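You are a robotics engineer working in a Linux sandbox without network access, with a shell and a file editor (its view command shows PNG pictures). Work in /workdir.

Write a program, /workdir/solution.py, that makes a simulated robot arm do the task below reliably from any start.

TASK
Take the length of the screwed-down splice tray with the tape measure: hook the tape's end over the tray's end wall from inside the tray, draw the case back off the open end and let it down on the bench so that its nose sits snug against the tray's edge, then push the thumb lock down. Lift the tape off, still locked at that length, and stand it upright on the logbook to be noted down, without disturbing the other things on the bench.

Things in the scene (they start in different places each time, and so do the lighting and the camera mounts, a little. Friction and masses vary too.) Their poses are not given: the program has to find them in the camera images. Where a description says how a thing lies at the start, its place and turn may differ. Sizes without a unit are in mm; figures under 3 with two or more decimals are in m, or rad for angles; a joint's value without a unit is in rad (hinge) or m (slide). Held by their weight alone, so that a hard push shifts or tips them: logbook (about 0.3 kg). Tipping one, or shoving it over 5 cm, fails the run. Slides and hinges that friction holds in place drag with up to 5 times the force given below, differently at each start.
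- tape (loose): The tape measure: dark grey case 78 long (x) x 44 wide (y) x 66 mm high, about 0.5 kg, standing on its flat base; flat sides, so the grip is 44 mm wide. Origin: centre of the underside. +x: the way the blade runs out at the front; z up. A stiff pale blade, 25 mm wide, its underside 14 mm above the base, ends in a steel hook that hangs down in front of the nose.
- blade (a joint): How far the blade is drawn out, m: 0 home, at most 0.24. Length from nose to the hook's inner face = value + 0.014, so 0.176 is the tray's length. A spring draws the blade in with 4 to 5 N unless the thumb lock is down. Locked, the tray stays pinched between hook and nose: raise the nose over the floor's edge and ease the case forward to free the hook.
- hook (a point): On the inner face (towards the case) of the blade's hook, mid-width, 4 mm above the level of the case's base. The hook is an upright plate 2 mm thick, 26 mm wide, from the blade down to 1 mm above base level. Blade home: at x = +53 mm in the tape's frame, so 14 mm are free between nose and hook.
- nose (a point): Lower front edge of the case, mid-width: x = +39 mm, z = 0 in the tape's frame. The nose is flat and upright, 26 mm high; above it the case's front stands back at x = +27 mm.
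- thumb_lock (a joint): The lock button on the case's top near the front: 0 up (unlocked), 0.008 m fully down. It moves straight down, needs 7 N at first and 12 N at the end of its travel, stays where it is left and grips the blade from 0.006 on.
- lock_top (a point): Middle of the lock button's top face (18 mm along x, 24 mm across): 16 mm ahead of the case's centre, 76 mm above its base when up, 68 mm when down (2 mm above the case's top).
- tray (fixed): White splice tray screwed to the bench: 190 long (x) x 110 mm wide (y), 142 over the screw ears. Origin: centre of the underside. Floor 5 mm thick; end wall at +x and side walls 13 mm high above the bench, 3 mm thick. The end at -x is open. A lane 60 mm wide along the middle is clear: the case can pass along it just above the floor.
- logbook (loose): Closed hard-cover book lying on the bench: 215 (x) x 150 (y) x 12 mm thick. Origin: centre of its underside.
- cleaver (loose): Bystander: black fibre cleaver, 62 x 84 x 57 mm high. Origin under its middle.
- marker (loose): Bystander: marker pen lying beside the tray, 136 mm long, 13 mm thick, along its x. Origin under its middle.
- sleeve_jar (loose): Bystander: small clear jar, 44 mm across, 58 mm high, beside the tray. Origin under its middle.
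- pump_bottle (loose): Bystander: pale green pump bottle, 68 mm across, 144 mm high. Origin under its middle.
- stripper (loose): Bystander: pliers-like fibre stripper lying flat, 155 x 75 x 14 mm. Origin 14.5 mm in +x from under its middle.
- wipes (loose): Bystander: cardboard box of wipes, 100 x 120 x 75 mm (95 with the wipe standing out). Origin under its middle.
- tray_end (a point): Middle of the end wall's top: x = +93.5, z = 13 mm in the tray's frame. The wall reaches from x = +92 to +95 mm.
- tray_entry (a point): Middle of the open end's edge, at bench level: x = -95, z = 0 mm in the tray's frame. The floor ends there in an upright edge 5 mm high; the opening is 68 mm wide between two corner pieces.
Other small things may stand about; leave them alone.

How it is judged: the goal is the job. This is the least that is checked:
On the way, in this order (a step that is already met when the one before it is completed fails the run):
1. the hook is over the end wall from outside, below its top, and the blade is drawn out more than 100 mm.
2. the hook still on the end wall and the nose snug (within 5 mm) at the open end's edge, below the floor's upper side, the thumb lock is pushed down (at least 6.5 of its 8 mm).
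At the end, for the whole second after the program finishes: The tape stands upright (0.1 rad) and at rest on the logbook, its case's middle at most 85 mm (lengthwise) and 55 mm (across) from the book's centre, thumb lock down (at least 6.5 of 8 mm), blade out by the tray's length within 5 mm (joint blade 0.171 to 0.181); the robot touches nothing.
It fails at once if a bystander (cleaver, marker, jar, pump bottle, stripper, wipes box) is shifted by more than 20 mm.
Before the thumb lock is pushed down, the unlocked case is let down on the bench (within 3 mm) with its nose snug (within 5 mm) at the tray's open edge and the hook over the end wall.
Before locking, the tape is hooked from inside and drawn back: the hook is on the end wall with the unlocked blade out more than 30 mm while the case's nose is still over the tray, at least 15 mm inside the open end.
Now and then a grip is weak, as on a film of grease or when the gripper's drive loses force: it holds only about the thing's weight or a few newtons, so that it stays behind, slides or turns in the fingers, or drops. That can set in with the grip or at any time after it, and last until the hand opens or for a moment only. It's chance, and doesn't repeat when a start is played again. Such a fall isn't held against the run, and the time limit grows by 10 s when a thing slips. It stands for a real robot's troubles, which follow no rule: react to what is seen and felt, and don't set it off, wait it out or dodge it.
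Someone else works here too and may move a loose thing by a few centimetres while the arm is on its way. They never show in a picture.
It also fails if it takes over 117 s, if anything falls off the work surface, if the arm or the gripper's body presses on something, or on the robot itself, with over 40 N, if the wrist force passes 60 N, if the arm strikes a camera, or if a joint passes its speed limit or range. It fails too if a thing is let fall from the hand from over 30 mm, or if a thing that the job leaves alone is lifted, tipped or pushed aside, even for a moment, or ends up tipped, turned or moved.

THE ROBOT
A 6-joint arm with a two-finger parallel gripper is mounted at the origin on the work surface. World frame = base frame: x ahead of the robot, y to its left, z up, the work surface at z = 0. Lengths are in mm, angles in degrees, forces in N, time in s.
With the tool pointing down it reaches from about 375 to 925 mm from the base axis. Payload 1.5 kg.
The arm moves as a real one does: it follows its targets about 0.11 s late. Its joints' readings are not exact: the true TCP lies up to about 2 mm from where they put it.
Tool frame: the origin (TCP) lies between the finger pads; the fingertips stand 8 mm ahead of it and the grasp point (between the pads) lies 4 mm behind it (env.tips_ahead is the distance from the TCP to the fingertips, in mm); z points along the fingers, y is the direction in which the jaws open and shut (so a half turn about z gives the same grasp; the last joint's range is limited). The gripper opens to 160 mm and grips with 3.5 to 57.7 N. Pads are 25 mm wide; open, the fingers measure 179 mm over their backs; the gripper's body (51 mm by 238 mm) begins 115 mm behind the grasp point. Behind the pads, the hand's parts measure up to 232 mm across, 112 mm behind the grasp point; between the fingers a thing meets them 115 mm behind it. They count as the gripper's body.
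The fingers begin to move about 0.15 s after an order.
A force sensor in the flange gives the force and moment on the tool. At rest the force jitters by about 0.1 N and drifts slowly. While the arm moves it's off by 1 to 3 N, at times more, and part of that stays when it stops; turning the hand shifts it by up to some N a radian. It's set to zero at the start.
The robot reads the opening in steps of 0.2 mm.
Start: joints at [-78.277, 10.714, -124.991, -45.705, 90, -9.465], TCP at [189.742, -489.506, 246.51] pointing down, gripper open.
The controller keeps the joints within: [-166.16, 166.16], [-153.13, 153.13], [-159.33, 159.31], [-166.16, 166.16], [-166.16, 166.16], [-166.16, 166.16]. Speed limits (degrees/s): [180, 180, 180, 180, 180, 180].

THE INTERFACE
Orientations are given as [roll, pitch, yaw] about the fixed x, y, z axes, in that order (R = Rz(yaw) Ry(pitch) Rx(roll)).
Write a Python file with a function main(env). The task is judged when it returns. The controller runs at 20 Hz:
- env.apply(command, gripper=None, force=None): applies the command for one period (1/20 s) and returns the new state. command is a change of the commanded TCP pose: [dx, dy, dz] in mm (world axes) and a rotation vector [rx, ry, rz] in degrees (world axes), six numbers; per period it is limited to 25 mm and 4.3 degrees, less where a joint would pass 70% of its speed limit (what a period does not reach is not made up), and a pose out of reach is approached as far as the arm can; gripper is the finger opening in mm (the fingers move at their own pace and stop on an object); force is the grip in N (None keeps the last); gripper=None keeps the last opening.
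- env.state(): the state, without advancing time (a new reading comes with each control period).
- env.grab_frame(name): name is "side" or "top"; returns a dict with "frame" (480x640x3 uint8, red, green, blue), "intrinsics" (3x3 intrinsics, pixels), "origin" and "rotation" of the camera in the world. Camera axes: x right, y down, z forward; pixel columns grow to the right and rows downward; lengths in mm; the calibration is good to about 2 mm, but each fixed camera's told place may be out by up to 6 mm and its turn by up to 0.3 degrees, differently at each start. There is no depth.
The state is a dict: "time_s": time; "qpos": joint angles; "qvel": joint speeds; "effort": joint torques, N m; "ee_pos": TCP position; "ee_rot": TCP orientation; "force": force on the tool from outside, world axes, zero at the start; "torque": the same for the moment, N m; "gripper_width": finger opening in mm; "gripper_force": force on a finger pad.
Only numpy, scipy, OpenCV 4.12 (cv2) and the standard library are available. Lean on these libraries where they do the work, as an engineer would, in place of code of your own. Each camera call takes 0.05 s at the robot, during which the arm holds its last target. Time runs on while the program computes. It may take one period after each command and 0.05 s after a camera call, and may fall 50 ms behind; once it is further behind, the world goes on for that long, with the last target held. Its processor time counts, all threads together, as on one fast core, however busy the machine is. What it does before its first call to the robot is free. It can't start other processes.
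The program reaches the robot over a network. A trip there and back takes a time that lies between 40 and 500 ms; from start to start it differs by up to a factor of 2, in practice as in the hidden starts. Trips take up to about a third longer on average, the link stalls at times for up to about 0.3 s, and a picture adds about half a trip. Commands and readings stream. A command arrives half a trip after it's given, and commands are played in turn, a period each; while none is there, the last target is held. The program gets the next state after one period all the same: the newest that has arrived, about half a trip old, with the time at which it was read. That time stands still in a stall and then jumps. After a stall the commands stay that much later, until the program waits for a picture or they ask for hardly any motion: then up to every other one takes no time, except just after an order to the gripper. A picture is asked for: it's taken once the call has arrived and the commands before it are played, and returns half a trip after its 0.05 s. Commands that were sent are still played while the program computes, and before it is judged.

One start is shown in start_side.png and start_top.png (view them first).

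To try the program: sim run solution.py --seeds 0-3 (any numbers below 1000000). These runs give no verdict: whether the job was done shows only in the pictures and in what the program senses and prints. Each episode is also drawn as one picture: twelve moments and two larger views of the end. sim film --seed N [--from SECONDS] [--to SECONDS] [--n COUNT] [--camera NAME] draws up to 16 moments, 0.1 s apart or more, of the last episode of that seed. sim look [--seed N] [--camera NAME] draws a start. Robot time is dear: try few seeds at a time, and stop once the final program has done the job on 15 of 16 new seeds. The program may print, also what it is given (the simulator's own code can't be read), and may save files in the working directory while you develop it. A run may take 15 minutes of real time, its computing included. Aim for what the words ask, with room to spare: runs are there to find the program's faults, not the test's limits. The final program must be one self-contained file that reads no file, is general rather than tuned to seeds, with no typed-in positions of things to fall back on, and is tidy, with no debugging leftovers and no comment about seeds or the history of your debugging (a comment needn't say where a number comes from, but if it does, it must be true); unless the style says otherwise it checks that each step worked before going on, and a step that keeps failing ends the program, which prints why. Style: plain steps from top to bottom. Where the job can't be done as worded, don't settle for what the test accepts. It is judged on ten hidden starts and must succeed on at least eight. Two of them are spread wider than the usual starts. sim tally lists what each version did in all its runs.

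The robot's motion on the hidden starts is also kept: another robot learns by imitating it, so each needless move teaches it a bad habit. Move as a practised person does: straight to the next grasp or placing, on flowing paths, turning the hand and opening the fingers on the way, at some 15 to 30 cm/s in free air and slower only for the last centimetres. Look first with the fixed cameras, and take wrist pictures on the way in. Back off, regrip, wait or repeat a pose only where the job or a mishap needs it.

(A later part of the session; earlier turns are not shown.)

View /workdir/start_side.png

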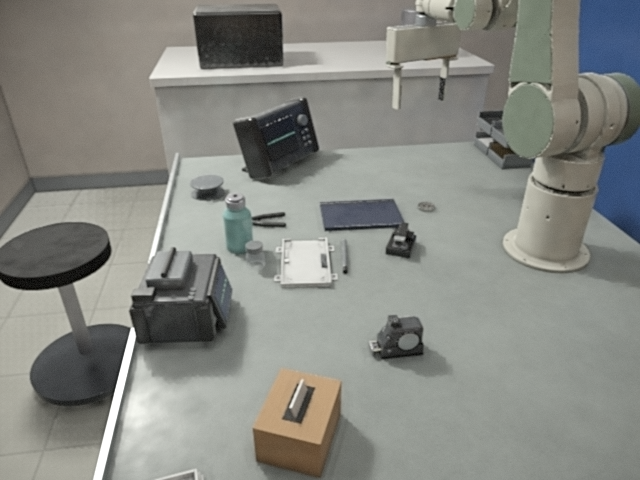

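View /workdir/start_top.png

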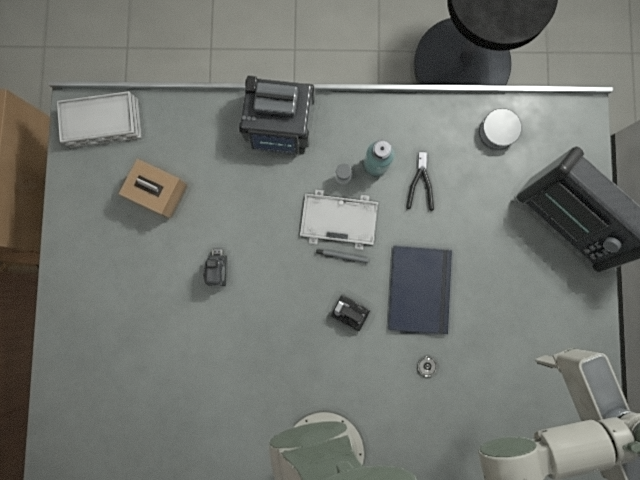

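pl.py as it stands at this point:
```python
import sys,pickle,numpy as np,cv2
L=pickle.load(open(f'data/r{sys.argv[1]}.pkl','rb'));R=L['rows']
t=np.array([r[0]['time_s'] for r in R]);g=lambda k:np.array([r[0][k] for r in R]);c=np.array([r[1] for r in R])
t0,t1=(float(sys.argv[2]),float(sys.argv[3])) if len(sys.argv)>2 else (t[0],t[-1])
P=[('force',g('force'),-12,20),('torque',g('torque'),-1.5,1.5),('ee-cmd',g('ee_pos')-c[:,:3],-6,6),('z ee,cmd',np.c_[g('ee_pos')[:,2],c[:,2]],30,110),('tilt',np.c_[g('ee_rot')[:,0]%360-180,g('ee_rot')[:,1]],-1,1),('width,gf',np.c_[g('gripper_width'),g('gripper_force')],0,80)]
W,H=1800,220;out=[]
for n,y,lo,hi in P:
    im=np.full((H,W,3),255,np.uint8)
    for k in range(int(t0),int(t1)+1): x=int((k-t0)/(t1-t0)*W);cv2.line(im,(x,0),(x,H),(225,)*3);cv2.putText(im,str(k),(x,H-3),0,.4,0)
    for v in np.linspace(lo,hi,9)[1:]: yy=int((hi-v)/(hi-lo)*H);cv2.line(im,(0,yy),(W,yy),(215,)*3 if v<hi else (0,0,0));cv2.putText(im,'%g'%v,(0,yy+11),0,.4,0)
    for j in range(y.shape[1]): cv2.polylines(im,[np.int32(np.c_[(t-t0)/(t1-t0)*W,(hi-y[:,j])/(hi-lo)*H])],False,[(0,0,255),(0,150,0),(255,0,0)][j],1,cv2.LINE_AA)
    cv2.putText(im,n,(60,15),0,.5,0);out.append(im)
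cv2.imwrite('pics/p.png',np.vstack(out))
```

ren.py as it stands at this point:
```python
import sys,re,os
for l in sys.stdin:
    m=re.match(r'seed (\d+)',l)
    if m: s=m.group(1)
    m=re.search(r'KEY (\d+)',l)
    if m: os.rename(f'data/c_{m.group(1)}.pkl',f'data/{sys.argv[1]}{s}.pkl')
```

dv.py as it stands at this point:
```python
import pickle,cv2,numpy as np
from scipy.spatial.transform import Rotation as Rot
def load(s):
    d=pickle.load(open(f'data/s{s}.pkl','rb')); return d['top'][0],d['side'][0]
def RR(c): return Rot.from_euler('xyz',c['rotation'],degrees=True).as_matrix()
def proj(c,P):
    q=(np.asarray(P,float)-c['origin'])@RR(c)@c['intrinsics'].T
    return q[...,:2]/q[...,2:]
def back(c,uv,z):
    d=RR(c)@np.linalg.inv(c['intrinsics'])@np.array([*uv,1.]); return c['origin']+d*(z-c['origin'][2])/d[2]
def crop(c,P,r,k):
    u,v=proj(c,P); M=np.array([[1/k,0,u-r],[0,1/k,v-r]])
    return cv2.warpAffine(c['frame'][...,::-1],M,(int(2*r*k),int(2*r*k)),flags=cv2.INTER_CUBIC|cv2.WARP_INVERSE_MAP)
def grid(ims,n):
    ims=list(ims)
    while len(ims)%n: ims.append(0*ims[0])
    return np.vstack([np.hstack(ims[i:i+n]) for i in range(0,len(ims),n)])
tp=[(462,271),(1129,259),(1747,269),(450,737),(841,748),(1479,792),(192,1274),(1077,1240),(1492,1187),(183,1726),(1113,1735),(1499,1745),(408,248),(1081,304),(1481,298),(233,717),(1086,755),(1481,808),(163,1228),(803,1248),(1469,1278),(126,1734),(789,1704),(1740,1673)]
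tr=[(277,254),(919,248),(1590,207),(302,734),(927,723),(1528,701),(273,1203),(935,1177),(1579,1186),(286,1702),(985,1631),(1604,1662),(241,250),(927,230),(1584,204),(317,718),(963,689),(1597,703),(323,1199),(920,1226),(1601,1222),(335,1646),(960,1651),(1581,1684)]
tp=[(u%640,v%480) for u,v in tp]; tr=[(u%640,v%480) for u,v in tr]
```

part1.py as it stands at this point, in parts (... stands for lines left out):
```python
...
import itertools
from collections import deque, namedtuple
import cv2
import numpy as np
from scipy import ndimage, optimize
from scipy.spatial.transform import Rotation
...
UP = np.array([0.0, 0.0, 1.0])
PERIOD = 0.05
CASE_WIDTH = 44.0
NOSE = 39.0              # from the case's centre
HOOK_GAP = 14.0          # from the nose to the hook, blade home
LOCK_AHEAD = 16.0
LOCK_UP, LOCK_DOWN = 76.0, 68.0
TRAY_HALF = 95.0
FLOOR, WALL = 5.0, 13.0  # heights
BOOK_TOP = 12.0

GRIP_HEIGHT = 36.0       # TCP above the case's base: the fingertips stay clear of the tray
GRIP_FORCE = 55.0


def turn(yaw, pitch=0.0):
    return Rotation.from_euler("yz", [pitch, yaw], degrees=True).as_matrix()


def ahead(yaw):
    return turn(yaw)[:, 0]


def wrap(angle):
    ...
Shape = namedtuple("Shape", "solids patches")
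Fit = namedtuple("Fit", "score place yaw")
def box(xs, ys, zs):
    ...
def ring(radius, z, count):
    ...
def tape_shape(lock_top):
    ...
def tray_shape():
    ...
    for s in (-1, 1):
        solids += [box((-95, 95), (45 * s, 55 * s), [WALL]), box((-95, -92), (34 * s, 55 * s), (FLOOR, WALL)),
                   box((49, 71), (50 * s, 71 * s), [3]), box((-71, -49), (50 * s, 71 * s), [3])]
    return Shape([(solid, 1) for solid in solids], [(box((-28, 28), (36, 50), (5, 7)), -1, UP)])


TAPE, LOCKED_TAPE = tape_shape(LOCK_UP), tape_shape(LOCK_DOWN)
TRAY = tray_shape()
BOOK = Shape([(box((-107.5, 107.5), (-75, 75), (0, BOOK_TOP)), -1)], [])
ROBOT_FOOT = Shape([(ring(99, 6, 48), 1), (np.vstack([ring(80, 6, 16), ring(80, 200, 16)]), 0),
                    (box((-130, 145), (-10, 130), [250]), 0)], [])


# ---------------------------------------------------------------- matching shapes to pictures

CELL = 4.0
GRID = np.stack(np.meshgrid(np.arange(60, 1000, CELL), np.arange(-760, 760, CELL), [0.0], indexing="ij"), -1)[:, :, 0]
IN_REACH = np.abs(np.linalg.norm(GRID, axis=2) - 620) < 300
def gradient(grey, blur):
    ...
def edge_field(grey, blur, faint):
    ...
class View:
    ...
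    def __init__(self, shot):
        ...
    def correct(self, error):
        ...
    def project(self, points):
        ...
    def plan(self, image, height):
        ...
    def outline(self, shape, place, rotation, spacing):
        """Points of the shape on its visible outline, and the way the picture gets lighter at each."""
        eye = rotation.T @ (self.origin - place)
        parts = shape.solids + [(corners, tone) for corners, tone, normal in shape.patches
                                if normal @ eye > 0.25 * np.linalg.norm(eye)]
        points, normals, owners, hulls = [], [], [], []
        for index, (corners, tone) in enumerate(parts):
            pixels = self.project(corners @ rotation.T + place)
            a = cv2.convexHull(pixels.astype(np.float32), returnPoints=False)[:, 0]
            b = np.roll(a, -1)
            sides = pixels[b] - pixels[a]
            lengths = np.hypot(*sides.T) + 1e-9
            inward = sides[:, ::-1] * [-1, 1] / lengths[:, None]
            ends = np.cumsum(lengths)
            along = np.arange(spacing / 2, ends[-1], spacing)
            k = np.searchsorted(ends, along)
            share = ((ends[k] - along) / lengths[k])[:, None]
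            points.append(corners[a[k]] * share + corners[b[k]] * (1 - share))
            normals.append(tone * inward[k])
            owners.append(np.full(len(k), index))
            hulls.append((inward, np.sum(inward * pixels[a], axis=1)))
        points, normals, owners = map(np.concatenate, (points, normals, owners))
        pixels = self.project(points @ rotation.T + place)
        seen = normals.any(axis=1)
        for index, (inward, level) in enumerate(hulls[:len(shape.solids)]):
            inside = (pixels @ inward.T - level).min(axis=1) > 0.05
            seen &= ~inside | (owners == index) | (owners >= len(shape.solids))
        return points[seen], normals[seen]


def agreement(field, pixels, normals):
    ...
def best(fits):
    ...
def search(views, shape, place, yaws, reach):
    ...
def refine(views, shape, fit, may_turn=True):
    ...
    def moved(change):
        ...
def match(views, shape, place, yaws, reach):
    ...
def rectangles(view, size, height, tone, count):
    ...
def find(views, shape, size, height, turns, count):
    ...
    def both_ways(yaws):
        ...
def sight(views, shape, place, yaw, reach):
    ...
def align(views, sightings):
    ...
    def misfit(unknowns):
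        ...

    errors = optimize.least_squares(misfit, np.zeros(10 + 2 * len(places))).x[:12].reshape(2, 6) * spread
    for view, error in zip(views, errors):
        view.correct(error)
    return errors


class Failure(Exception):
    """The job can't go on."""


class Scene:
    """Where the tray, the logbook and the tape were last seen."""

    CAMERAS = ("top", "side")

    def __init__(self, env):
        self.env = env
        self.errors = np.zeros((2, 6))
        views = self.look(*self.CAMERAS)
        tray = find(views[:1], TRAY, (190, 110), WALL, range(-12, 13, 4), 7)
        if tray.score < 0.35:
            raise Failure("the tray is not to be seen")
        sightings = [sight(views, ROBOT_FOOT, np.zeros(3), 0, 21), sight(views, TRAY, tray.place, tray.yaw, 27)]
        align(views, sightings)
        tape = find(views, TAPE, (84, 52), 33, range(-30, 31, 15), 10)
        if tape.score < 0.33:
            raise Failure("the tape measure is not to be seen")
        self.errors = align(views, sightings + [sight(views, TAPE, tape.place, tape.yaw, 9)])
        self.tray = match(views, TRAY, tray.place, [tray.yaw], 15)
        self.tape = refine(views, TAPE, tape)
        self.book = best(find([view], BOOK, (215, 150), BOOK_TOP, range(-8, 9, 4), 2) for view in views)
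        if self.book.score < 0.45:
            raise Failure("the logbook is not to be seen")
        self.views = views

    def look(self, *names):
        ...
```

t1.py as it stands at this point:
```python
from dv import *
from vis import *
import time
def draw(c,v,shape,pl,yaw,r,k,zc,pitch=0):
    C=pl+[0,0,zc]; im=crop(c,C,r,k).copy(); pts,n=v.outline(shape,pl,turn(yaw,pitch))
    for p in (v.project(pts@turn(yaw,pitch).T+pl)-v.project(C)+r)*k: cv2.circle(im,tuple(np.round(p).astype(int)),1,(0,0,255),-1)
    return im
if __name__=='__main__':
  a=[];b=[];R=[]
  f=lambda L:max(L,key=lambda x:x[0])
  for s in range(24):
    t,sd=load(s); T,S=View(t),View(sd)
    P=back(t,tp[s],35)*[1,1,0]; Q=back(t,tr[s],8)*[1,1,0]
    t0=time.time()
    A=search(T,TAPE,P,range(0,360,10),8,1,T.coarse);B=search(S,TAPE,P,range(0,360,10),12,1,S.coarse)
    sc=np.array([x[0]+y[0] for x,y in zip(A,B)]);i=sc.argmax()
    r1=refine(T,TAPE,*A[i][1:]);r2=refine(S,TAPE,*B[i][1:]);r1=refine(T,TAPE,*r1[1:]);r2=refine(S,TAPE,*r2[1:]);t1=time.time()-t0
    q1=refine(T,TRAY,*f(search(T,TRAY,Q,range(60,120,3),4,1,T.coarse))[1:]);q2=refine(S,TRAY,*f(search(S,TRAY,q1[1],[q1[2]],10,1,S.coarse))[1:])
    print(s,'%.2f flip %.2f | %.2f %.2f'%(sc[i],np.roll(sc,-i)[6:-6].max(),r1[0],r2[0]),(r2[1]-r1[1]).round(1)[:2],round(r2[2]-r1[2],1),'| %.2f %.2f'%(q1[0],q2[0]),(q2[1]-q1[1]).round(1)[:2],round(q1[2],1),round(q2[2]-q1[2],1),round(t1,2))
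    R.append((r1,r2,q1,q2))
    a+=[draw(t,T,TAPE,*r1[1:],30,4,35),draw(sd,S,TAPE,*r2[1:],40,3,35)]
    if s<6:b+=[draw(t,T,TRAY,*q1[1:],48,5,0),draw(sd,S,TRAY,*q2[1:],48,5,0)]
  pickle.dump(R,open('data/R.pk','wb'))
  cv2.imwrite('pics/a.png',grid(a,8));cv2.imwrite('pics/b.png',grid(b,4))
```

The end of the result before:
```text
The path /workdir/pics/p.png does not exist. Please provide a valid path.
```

```bash
cd /workdir; printf 'from collections import namedtuple\nFit=namedtuple("Fit","score place yaw")\n' > program.py; python3 pl.py 0 4 57
```

View /workdir/pics/p.png

View /workdir/pics/film_66_0.png

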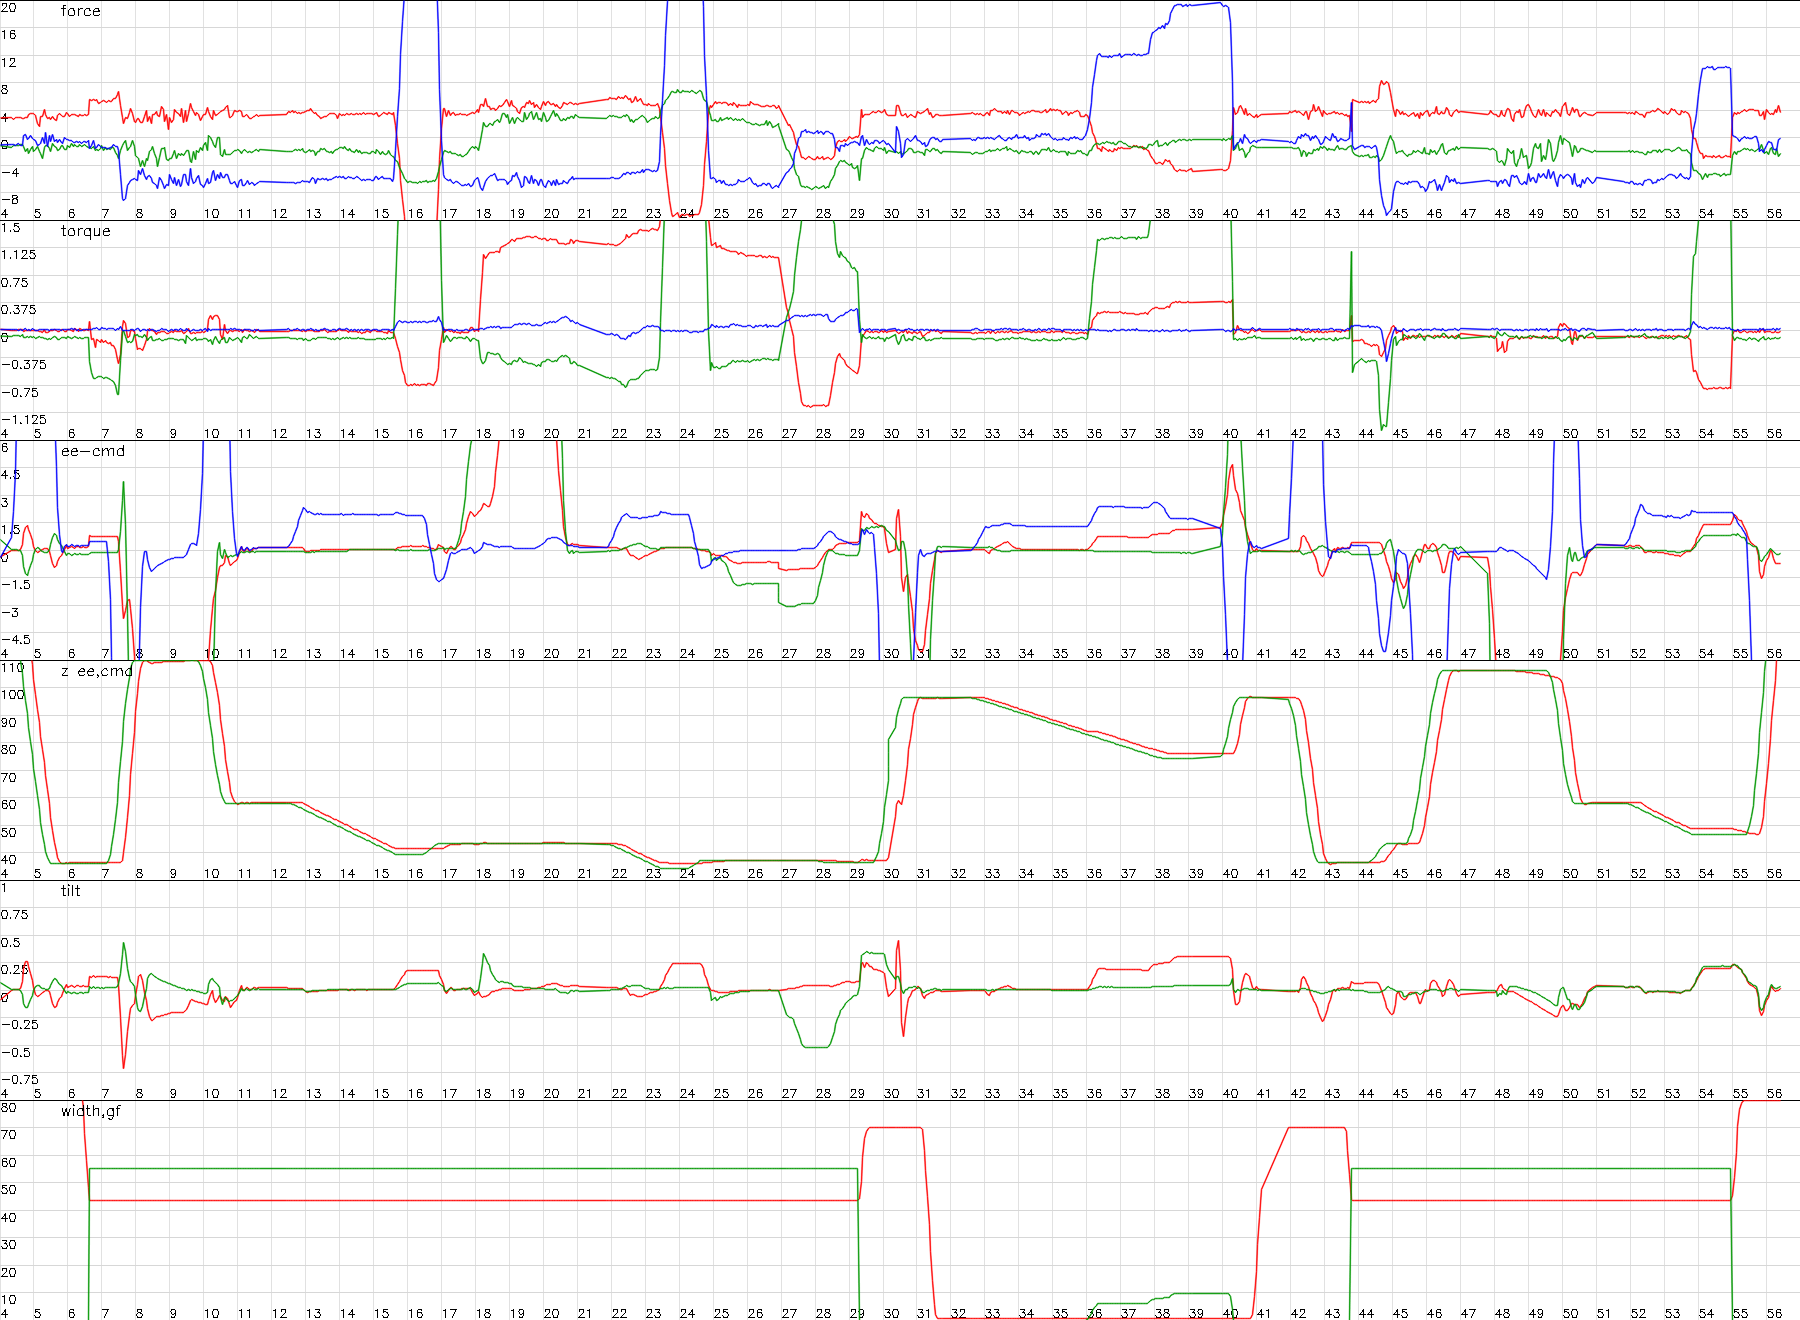

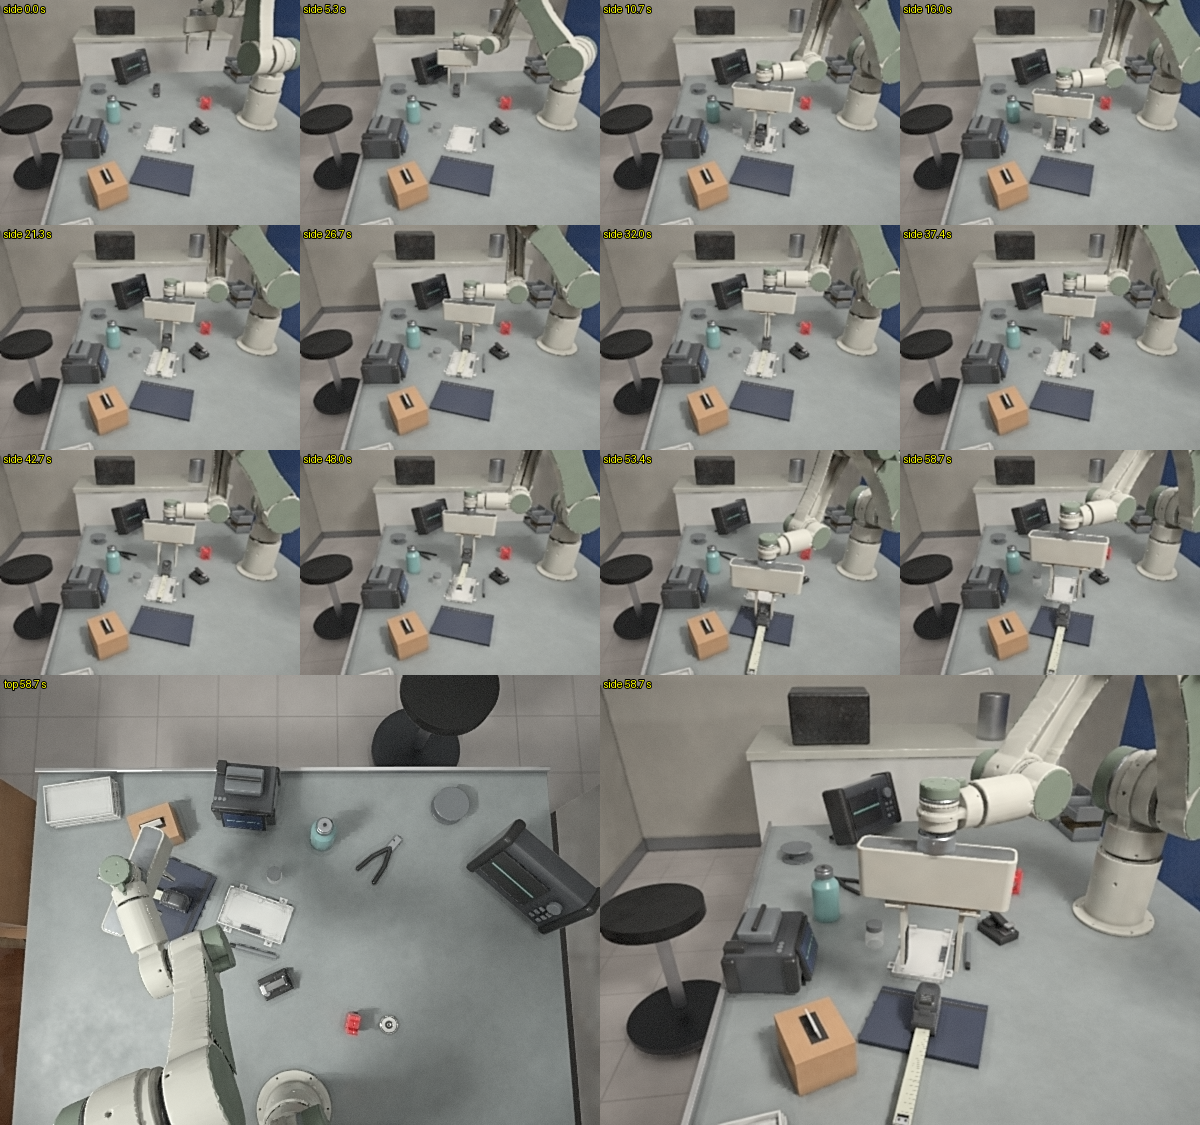

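```bash
cd /workdir; python3 - <<'E'
s=open('part1.py').read()
s=s.replace('''            seen &= ~inside | (owners == index) | (owners >= len(shape.solids))
''','''            on_its_surface = (owners == index) | ((owners >= len(shape.solids)) & (parts[index][1] != 0))
            seen &= ~inside | on_its_surface
''')
s=s.replace('''TRAY = tray_shape()
''','''BLADE = Shape([(box((NOSE, BLADE_TIP), (-12.5, 12.5), [15]), 1)], [])
HAND = [(box((-13, 13), (22 * s, 32 * s), (GRIP_HEIGHT - 8, GRIP_HEIGHT + 116)), 0) for s in (-1, 1)] \\
    + [(box((-26, 26), (-119, 119), (GRIP_HEIGHT + 116, GRIP_HEIGHT + 200)), 0)]
TRAY = tray_shape()
''')
s=s.replace('''BOOK_TOP = 12.0
''','''BLADE_TIP = NOSE + 2 * TRAY_HALF + 2  # from the case's centre, at the tray's length
BOOK_TOP = 12.0
''')
s=s.replace('''class Failure(Exception):
    """The job can't go on."""

''','''def covers(fit, half_length, half_width, points):
    """Which points lie over a rectangle centred on the fit."""
    local = np.abs((points - fit.place) @ turn(fit.yaw))
    return (local[..., 0] < half_length) & (local[..., 1] < half_width)

''')
s=s.replace('''def turn(yaw, pitch=0.0):
    return Rotation.from_euler("yz", [pitch, yaw], degrees=True).as_matrix()
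''','''class Mishap(Exception):
    """A step did not work, but may after a fresh look and grip."""


class Failure(Exception):
    """The job can't go on."""


def turn(yaw):
    return Rotation.from_euler("z", yaw, degrees=True).as_matrix()
''')
s=s.replace('''        self.views = views
''','''        self.heights = self.height_map(views[0])
''')
s+='''
    def height_map(self, top):
        """How tall the things on each cell of GRID may be, apart from the tape and the logbook."""
        heights = np.zeros(IN_REACH.shape, np.float32)
        heights[gradient(np.log(top.plan(top.grey, 20) + 10), 1.0)[2] > 0.085] = 60
        heights[covers(self.book, 125, 92, GRID) | covers(self.tape, 72, 55, GRID)] = 0
        heights[covers(self.tray, 105, 150, GRID)] = 60  # the clear jar beside the tray hardly shows
        heights[covers(self.tray, 115, 80, GRID)] = WALL
        red, green, blue = cv2.split(cv2.GaussianBlur(top.plan(top.shot["frame"], 75), (0, 0), 1.5).astype(np.float32))
        for coloured, height in (((red > 1.35 * blue) & (green > 1.12 * blue), 95),  # wipes box
                                 ((green > 1.22 * red) & (green > 0.95 * blue), 144)):  # pump bottle
            heights[ndimage.binary_opening(coloured, iterations=2)] = height
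        return heights

    def tallest_near(self, places, yaws, front, margin):
        """For each pose of the tape, the height of the tallest thing within the margin of it."""
        size = 2 * round((CASE_WIDTH / 2 + margin) / CELL) + 1
        grown = cv2.dilate(self.heights, cv2.getStructuringElement(cv2.MORPH_ELLIPSE, (size, size)))
        spine = np.linspace(-25, front - 15, 12)[:, None]
        points = np.array([place + spine * ahead(yaw) for place, yaw in zip(places, yaws)])
        cells = ((points - GRID[0, 0]) / CELL)[..., :2]
        return ndimage.map_coordinates(grown, np.moveaxis(cells, -1, 0), order=0, mode="nearest").max(axis=1)

    def on_surface(self, place):
        """The point of the logbook, the tray's floor or the bench under a place."""
        height = (BOOK_TOP if covers(self.book, 107.5, 75, place) else
                  FLOOR if covers(self.tray, TRAY_HALF, 55, place) else 0.0)
        return np.array([*place[:2], height])

    def follow(self, side, shape, last):
        """The thing's pose now: as it was if the side view still shows it there, else found afresh close by."""
        seen = match([side], shape, last.place, [last.yaw], 12)
        note('follow',seen.score,seen.place-last.place,seen.yaw-last.yaw)
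        if seen.score > 0.42 and np.linalg.norm(seen.place - last.place) < 5 and abs(seen.yaw - last.yaw) < 5:
            return last
        views = [side] + self.look("top")
        seen = match(views, shape, last.place, last.yaw + np.arange(-35, 36, 5), 72)
        note('MOVED?',seen.score,seen.place-last.place,seen.yaw-last.yaw)
        return seen

    def shift_in_hand(self, side, shape, place, yaw):
        """How far the held tape shows from where it should be; None if it has slid or turned in the fingers."""
        held = Shape(shape.solids + HAND, shape.patches)
        seen = refine([side], held, search([side], held, place, [yaw], 30), may_turn=False)
        shift = seen.place - place
        note('in hand',seen.score,shift@turn(yaw))
        return shift if seen.score > 0.35 and np.linalg.norm(shift) < 9 else None

    def find_tape_again(self, shape):
        views = self.look(*self.CAMERAS)
        fit = find(views, shape, (84, 52), 33, range(-30, 31, 15), 16)
        fit = match(views, shape, self.on_surface(fit.place), fit.yaw + np.arange(0, 360, 6), 21)
        note('found again',fit)
        if fit.score < 0.33:
            raise Failure("the tape measure is not to be seen standing upright")
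        self.tape = fit
'''
open('part1.py','w').write(s)
E
cat > part2.py <<'E'


# ---------------------------------------------------------------- the arm

START_TCP, START_YAW = (189.742, -489.506, 246.51), -68.812  # the controller's first target
FAST, NEAR, SLOW = 260.0, 130.0, 35.0  # mm/s
TURN_RATE = 82.0                       # degrees/s
WRIST_RANGE = 158.0
SENSOR_ARM = 0.26                      # m from the force sensor down to the blade

Leg = namedtuple("Leg", "tcp speed yaw opening", defaults=(None, None))


def wrist_angle(place, yaw):
    """The last joint's angle with the hand pointing down at a place."""
    return wrap(np.degrees(np.arctan2(place[1], place[0]) - np.arcsin(86 / np.hypot(*place[:2]))) - yaw)


def unwound(place, yaw):
    """The yaw, give or take whole turns, that the last joint reaches without passing its stops."""
    return wrist_angle(place, 0) - wrist_angle(place, yaw)


class Arm:
    """The commanded pose, the latest readings, and how the tape sits in the hand."""

    def __init__(self, env):
        self.env = env
        self.tcp, self.yaw = np.array(START_TCP), START_YAW
        self.readings = deque([env.state()], maxlen=12)
        self.holding = False
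        self.hang = GRIP_HEIGHT  # from the TCP down to the case's base
        self.flip = 0.0          # the hand's yaw less the tape's
        self.zero_torque = np.zeros(3)

    def read(self, key):
        return self.env.state()[key]

    def usual(self, key):
        return np.median([state[key] for state in self.readings], axis=0)

    def pull(self):
        """The force on the held tape towards its hook, from the moment, which drifts less than the force does."""
        return (self.read("torque") - self.zero_torque) @ np.cross(ahead(self.yaw - self.flip), UP) / SENSOR_ARM

    def step(self, tcp, yaw, opening=None):
        command = np.r_[tcp - self.tcp, 0, 0, yaw - self.yaw]
        self.readings.append(self.env.apply(command, gripper=opening, force=None if opening is None else GRIP_FORCE))
        self.tcp, self.yaw = tcp, yaw
        if self.holding and self.read("gripper_width") < CASE_WIDTH - 6:
            self.holding = False
            raise Mishap("the tape slipped out of the fingers")

    def wait(self, seconds, until=lambda: False):
        for _ in range(round(seconds / PERIOD)):
            if until():
                return True
            self.step(self.tcp, self.yaw)
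        return until()

    def glide(self, *legs, watch=lambda: False):
        """Flow through the legs' ends with rounded corners. Stops early, and returns True, if watch() does."""
        path, orders = [np.r_[self.tcp, self.yaw]], {}
        for leg in legs:
            end = np.r_[leg.tcp, path[-1][3] if leg.yaw is None else leg.yaw]
            change = end - path[-1]
            seconds = max(np.linalg.norm(change[:3]) / leg.speed, abs(change[3]) / TURN_RATE, PERIOD)
            orders[len(path) - 1] = leg.opening
            path += list(np.linspace(path[-1], end, int(np.ceil(seconds / PERIOD)) + 1)[1:])
        weights = np.array([1, 2, 3, 3, 3, 2, 1]) / 15
        path = ndimage.convolve1d(np.pad(path, ((2, 3), (0, 0)), "edge"), weights, axis=0, mode="nearest")
        for index, pose in enumerate(path):
            self.step(pose[:3], pose[3], orders.get(index))
            if watch():
                return True
        return False

    def feel(self, direction, distance, lead, touched):
        """Advance until touched(). The target leads the last reading by little more than `lead`,
        which bounds the contact force however late the readings come."""
        while distance > 0:
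            slack = lead - (self.tcp - self.read("ee_pos")) @ direction
            advance = min(np.clip(slack / 2, 0.06, lead / 5), distance)
            distance -= advance
            self.step(self.tcp + advance * direction, self.yaw)
            if touched():
                self.step(self.tcp - ((self.tcp - self.read("ee_pos")) @ direction) * direction, self.yaw)
                return True
        return False

    def borne(self, force):
        """A test for something pushing the hand up with this much more force than of late."""
        free = self.usual("force")[2]
        return lambda: self.read("force")[2] - free > force

    def grip(self, surface):
        self.zero_torque = self.usual("torque")
        self.step(self.tcp, self.yaw, opening=0)
        self.wait(2.0, until=lambda: abs(self.read("gripper_width") - self.readings[-3]["gripper_width"]) < 0.5
                  and self.read("gripper_width") < CASE_WIDTH + 2)
        note('grip',self.read('gripper_width'),self.read('gripper_force'),self.read('ee_pos')-self.tcp)
        if abs(self.read("gripper_width") - CASE_WIDTH) > 2.5:
            raise Mishap("the fingers did not close on the case's flat sides")
        self.hang = self.read("ee_pos")[2] - surface
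        self.holding = True

    def release(self, opening):
        self.holding = False
        self.step(self.tcp, self.yaw, opening)
        self.wait(0.25)


# ---------------------------------------------------------------- the steps

TRIES = 4
LANE = FLOOR + 1.8                                  # height of the case's base while it is drawn back
HOOKING = TRAY_HALF - 1.5 - NOSE - HOOK_GAP / 2     # case's centre along the tray, wall midway between nose and hook
SEATED = -TRAY_HALF - NOSE                          # the same with the nose at the open end's edge


def pick_up(arm, scene, shape, next_place, next_yaw):
    """Grip the tape by its sides, the way round that needs the least turning to the next pose."""
    def turning(flip):
        poses = (scene.tape.place, scene.tape.yaw + flip), (next_place, next_yaw + flip)
        first, second = (unwound(*pose) for pose in poses)
        beyond = max(abs(wrist_angle(*pose)) - WRIST_RANGE for pose in poses)
        return abs(first - arm.yaw) + 1.5 * abs(second - first) + 1000 * max(beyond, 0)

    def grip_yaw():
        arm.flip = min((0.0, 180.0), key=turning)
        return unwound(scene.tape.place, scene.tape.yaw + arm.flip)

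    above = scene.tape.place + 130 * UP
    arm.glide(Leg(above, FAST, grip_yaw(), opening=96))
    scene.tape = scene.follow(*scene.look("side"), shape, scene.tape)
    if scene.tape.score < 0.3:
        raise Mishap("the tape is no longer where it was")
    place = scene.tape.place
    arm.glide(Leg(place + 115 * UP, NEAR, grip_yaw()), Leg(place + (GRIP_HEIGHT + 6) * UP, NEAR),
              Leg(place + GRIP_HEIGHT * UP, SLOW))
    arm.grip(place[2])


def carry(arm, scene, goal, yaw, front, first=()):
    """Take the case's base to the goal after the first legs, only as high as the things on the way need."""
    start = (first[-1].tcp if first else arm.tcp) - arm.hang * UP
    places = np.linspace(start, goal, 41) * [1, 1, 0]
    yaws = np.linspace(arm.yaw, unwound(goal, yaw + arm.flip), 41)
    needed = scene.tallest_near(places, yaws - arm.flip, front, 35) + 15
    low = start[2] + 25
    level = max(needed.max(), goal[2], low)
    rise = min([12, *np.flatnonzero(needed > low + 5)])
    sink = max([32, *np.flatnonzero(needed > goal[2])])
    note('carry',level,rise,sink,yaws[[0,-1]])
    stages = [(0, low, NEAR), (rise, level, FAST), (sink, level, FAST), (40, goal[2], 0.75 * FAST)]
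    arm.glide(*first, *(Leg(places[k] + (height + arm.hang) * UP, speed, yaws[k]) for k, height, speed in stages))


def look_at_grip(arm, scene, shape):
    """A side view, and the held tape's shift from its expected place (None if the grip has given way)."""
    arm.wait(0.15)
    side, = scene.look("side")
    shift = scene.shift_in_hand(side, shape, arm.read("ee_pos") - arm.hang * UP, arm.yaw - arm.flip)
    return side, shift if arm.read("gripper_force") > GRIP_FORCE / 2 else None


def set_down(arm, place, doubt):
    """Lower the case until it stands on the place, feeling for the last `doubt` mm."""
    borne = arm.borne(6.0)
    goal = place + (arm.hang + doubt) * UP
    goal[2] = min(goal[2], arm.tcp[2])
    slow_from = goal + min(5, arm.tcp[2] - goal[2]) * UP
    arm.glide(Leg(slow_from, NEAR), Leg(goal, SLOW), watch=borne)
    if not arm.feel(-UP, doubt + 5, 1.5 if doubt < 10 else 2.5, borne):
        raise Mishap("the case met nothing to stand on")
    note('set down',arm.read('ee_pos')[2]-arm.hang-place[2])


def bring_to_tray(arm, scene):
    """Hold the tape over the end wall. Returns the tray's centre, offset for how the tape sits in the hand."""
    tray = scene.tray
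    carry(arm, scene, tray.place + HOOKING * ahead(tray.yaw) + 45 * UP, tray.yaw, NOSE + HOOK_GAP)
    _, shift = look_at_grip(arm, scene, TAPE)
    if shift is None:
        set_down(arm, tray.place + FLOOR * UP, 40)
        raise Mishap("the tape shifted in the fingers")
    return tray.place - shift


def hook_and_draw(arm, centre, along):
    """Lower the hook behind the end wall and draw the case back off the open end.
    Returns the TCP's distance from the centre at which the nose meets the edge."""
    for nudge in (0, 5, -5, 10):
        spot = centre + (HOOKING + nudge) * along + arm.hang * UP
        borne = arm.borne(5.0)
        arm.glide(Leg(spot + (WALL + 7) * UP, NEAR), Leg(spot + (WALL + 1.5) * UP, SLOW))
        blocked = arm.feel(-UP, WALL + 1.5 - LANE, 3.0, borne)
        base = arm.read("ee_pos")[2] - arm.hang
        note('lowered',blocked,base)
        if blocked and base < (FLOOR + WALL) / 2 + 1:  # that was the floor: the case hangs a little low
            arm.hang += base - FLOOR
            blocked = False
        if not blocked:
            caught = draw_back(arm, centre, along)
            if caught is not None:
                return caught + HOOK_GAP - 2 * TRAY_HALF
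        arm.glide(Leg(np.r_[arm.tcp[:2], arm.hang + WALL + 7], NEAR))
    arm.glide(Leg(np.r_[centre[:2], arm.tcp[2]], NEAR))
    set_down(arm, centre + FLOOR * UP, 15)
    raise Mishap("the hook did not catch the end wall")


def draw_back(arm, centre, along):
    """Draw the case along the lane. Returns where the blade's pull set in, or None if it didn't."""
    lane = centre + (LANE + arm.hang) * UP
    start = (arm.tcp - centre) @ along
    caught = None

    def missed():
        nonlocal caught
        at = (arm.read("ee_pos") - centre) @ along
        if caught is None and arm.pull() > 2.2:
            caught = at
        elif caught is not None and at < caught - 10 and arm.pull() < 1.0:
            raise Mishap("the blade's pull was lost while drawing back")
        return caught is None and at < start - 16

    arm.glide(Leg(lane + start * along, SLOW), Leg(lane + max(start - 10, SEATED - 4) * along, SLOW),
              Leg(lane + (SEATED - 5) * along, 150), watch=missed)
    note('caught',caught,'nominal 42; pull',arm.pull())
    return caught


def seat(arm, centre, along, edge):
    """Let the case down past the floor's edge, ease its nose against it and stand it on the bench."""
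    behind = centre + min(edge - 3.5, SEATED - 3) * along + arm.hang * UP
    borne = arm.borne(6.0)
    arm.glide(Leg(behind + LANE * UP, SLOW), Leg(behind + (FLOOR - 1) * UP, SLOW))
    if arm.feel(-UP, 2.3, 2.5, borne) and arm.read("ee_pos")[2] - arm.hang > 3.5:
        raise Mishap("the case did not go down past the tray's edge")
    note('pull',arm.pull())
    if arm.pull() < 2.2:
        raise Mishap("the hook came off the end wall")
    if not arm.feel(along, 16, 2.5, lambda: arm.pull() < 1.0):
        raise Mishap("the nose did not meet the tray's edge")
    reached = (arm.read("ee_pos") - centre) @ along
    note('nose',reached-SEATED,reached-edge)
    if not arm.feel(-UP, 6, 1.3, borne):
        raise Mishap("the case did not come down on the bench")
    note('bench',arm.read('ee_pos')[2]-arm.hang)


def still_hooked(arm, scene):
    """After a regrip in line with the tray: raise the case to the lane's height and feel for the blade's pull."""
    if abs(wrap(scene.tape.yaw - scene.tray.yaw)) > 25 or not covers(scene.tray, 190, 30, scene.tape.place):
        return False
    arm.glide(Leg(np.r_[arm.tcp[:2], LANE + arm.hang], SLOW))
    arm.wait(0.5)
    return arm.pull() > 2.2


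def take_length(arm, scene):
    """From the tape standing anywhere to the tape seated at the tray, the fingers shut above its lock.
    Returns the case's place in the arm's own readings."""
    tray, along = scene.tray, ahead(scene.tray.yaw)
    pick_up(arm, scene, TAPE, tray.place, tray.yaw)
    if still_hooked(arm, scene):
        centre, edge = tray.place, SEATED - 3
        arm.glide(Leg(arm.tcp, SLOW, unwound(arm.tcp, tray.yaw + arm.flip)))
        draw_back(arm, centre, along)
    else:
        centre = bring_to_tray(arm, scene)
        edge = hook_and_draw(arm, centre, along)
    seat(arm, centre, along, edge)

    case = arm.tcp - arm.hang * UP
    above = case + (LOCK_UP + arm.env.tips_ahead + 6) * UP
    arm.release(62)
    arm.glide(Leg(above, NEAR), Leg(above + LOCK_AHEAD / 2 * along, NEAR), Leg(above + LOCK_AHEAD * along, NEAR, opening=0))
    scene.tape = Fit(1.0, tray.place + SEATED * along, tray.yaw)
    seen = match(scene.look("side"), TAPE, scene.tape.place, [tray.yaw], 30)
    note('seated',seen.score,(seen.place-scene.tape.place)@turn(tray.yaw),seen.yaw-tray.yaw)
    if seen.score < 0.3 or np.linalg.norm(seen.place - scene.tape.place) > 6:
        raise Mishap("the tape does not stand at the tray's edge")
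    return case


def push_lock(arm, case):
    """Push the button with the shut fingertips until they are as low as its top is when down."""
    if not arm.wait(1.5, until=lambda: arm.read("gripper_width") < 20):
        raise Failure("the fingers did not shut to push the thumb lock")
    down = np.r_[arm.tcp[:2], case[2] + LOCK_DOWN + arm.env.tips_ahead]
    resisted, too_hard = arm.borne(4.0), arm.borne(44.0)

    def left():
        return arm.read("ee_pos")[2] - down[2]

    arm.glide(Leg(down + 9 * UP, SLOW), Leg(down, 12), watch=too_hard)
    while left() > 0.6 and not too_hard() and arm.tcp[2] > down[2] - 8:
        arm.step(self_down := arm.tcp - 0.13 * UP, arm.yaw)
    pushed = arm.wait(0.6, until=lambda: left() < 0.9 and resisted())
    note('lock',left(),arm.tcp[2]-down[2],arm.read('force'))
    if not pushed:
        raise Failure("the thumb lock did not go down")


def regrip(arm, case):
    """From the pushed button back to the case's sides."""
    above = case + (LOCK_UP + arm.env.tips_ahead) * UP
    arm.glide(Leg(np.r_[arm.tcp[:2], above[2]], 60), Leg(above, 60, opening=66))
    arm.glide(Leg(case + (GRIP_HEIGHT + 6) * UP, NEAR), Leg(case + GRIP_HEIGHT * UP, SLOW))
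    arm.grip(0.0)


def heading_on_book(arm, scene):
    """The heading nearest the present one that leaves the blade well clear of other things."""
    place = scene.book.place
    yaws = [arm.yaw - arm.flip + change for change in sorted(range(-175, 180, 5), key=abs)
            if abs(wrist_angle(place, 0) - arm.yaw - change) < WRIST_RANGE]
    for margin in (30, 15, 0):
        clear = scene.tallest_near([place] * len(yaws), yaws, BLADE_TIP, margin) == 0
        if clear.any():
            return yaws[clear.argmax()]
    return yaws[0]


def put_on_book(arm, scene):
    """Free the hook, carry the locked tape to the logbook, stand it there and look at the result."""
    along = ahead(arm.yaw - arm.flip)
    raised = arm.tcp + (FLOOR + 2.5) * UP
    unhook = Leg(raised, 25), Leg(raised + 5 * along + UP, 25), Leg(raised + 5 * along + 8 * UP, 60)
    carry(arm, scene, scene.book.place + 55 * UP, heading_on_book(arm, scene), BLADE_TIP, unhook)

    side, shift = look_at_grip(arm, scene, LOCKED_TAPE)
    book = scene.follow(side, BOOK, scene.book)
    if book.score > 0.3 and np.linalg.norm(book.place - scene.book.place) > 12:
        scene.book = book
        carry(arm, scene, book.place + 55 * UP, heading_on_book(arm, scene), BLADE_TIP)
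    set_down(arm, scene.book.place + BOOK_TOP * UP, 43 if shift is None else 2 + np.linalg.norm(shift) / 2)

    place, yaw = scene.on_surface(arm.tcp), arm.yaw - arm.flip
    arm.release(76)
    arm.glide(Leg(place + 150 * UP, 0.75 * FAST))
    views = scene.look(*scene.CAMERAS)
    scene.tape = best(match([view], LOCKED_TAPE, place, [yaw], 24) for view in views)
    blade = best(match([view], BLADE, scene.tape.place, yaw + np.arange(-4, 5), 9) for view in views)
    note('end',scene.tape.score,scene.tape.place-place,blade.score,yaw-scene.tray.yaw)
    if scene.tape.score < 0.38 or not covers(scene.book, 70, 40, scene.tape.place):
        raise Mishap("the tape does not stand on the logbook")
    if blade.score < 0.25:
        raise Failure("the blade did not stay out")


def recover(arm, scene, shape, mishap, attempt):
    """Let go, move out of both cameras' way and find the tape again."""
    if attempt == TRIES:
        raise Failure(f"{mishap} ({TRIES} tries)")
    print(f"Trying again: {mishap}.")
    note('MISHAP',arm.tcp,arm.read('gripper_force'))
    arm.release(80)
    x, y, z = arm.tcp
    aside = np.array([x, np.copysign(max(abs(y) + 50, 240), y), 260])
    hand_yaw = np.clip(arm.yaw, *(wrist_angle(aside, 0) + np.array([-1, 1]) * WRIST_RANGE))
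    arm.glide(Leg(np.array([x, y, max(z, 165)]), FAST), Leg(aside, FAST, hand_yaw))
    scene.find_tape_again(shape)


def do_job(env):
    arm, scene = Arm(env), Scene(env)

    for attempt in itertools.count(1):
        try:
            case = take_length(arm, scene)
            break
        except Mishap as mishap:
            recover(arm, scene, TAPE, mishap, attempt)

    push_lock(arm, case)

    for attempt in itertools.count(1):
        try:
            if attempt == 1:
                regrip(arm, case)
            else:
                pick_up(arm, scene, LOCKED_TAPE, scene.book.place, scene.tape.yaw)
            put_on_book(arm, scene)
            break
        except Mishap as mishap:
            recover(arm, scene, LOCKED_TAPE, mishap, attempt)


def main(env):
    try:
        do_job(env)
        print("Done: the tape stands on the logbook, locked at the tray's length.")
    except Failure as failure:
        print(f"Stopped: {failure}.")
E
sed -i 's/self_down := //' part2.py
cat > go.sh <<'E'
cd /workdir; cat part1.py part2.py log.py > dev.py; sim run dev.py --seeds $1 > o.txt; python3 ren.py r < o.txt; cat o.txt >> all.txt; grep -v -e KEY -e printed: o.txt | sed 's/peaks (.*limit)//'
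E
cat > t8.py <<'E'
from dv import *
exec(open('part1.py').read()+open('part2.py').read())
ims=[]
for s in range(64):
    t,sd=load(s)
    class E: grab_frame=staticmethod(lambda n:dict(top=t,side=sd)[n])
    S=Scene(E);v=S.look('top')[0];im=v.plan(t['frame'],20)[...,::-1].copy()
    for h,c in ((60,(0,0,255)),(95,(0,255,255)),(144,(255,0,0))): im[S.heights==h]=im[S.heights==h]//2+np.uint8(c)//2
    class A: flip=0;yaw=unwound(S.tray.place,S.tray.yaw)
    y=heading_on_book(A,S);print(s,round(y-A.yaw),end=' | ')
    px=lambda p:tuple(np.int32((p-GRID[0,0])/CELL)[1::-1])
    cv2.line(im,px(S.book.place),px(S.book.place+231*ahead(y)),(0,255,0),2)
    im=im[::-1,::-1].copy();cv2.putText(im,str(s),(5,225),0,.6,(0,0,0),2);ims.append(im)
cv2.imwrite('pics/a.png',grid(ims[:35],5));cv2.imwrite('pics/b.png',grid(ims[35:],5))
E
python3 t8.py
```

View /workdir/pics/a.png

```text
0 0 | 1 0 | 2 0 | 3 0 | 4 0 | 5 -10 | 6 0 | 7 -25 | 8 -50 | 9 0 | 10 0 | 11 -50 | 12 0 | 13 0 | 14 0 | 15 0 | 16 0 | 17 0 | 18 0 | 19 -170 | 20 -25 | 21 -175 | 22 -50 | 23 -35 | 24 0 | 25 0 | 26 10 | 27 -25 | 28 0 | 29 0 | 30 -70 | 31 0 | 32 25 | 33 0 | 34 0 | 35 -55 | 36 0 | 37 0 | 38 0 | 39 0 | 40 0 | 41 0 | 42 0 | 43 0 | 44 0 | 45 -15 | 46 0 | 47 0 | 48 0 | 49 0 | 50 0 | 51 0 | 52 0 | 53 -65 | 54 -130 | 55 0 | 56 0 | 57 0 | 58 -20 | 59 0 | 60 0 | 61 -90 | 62 0 | 63 0 |
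```

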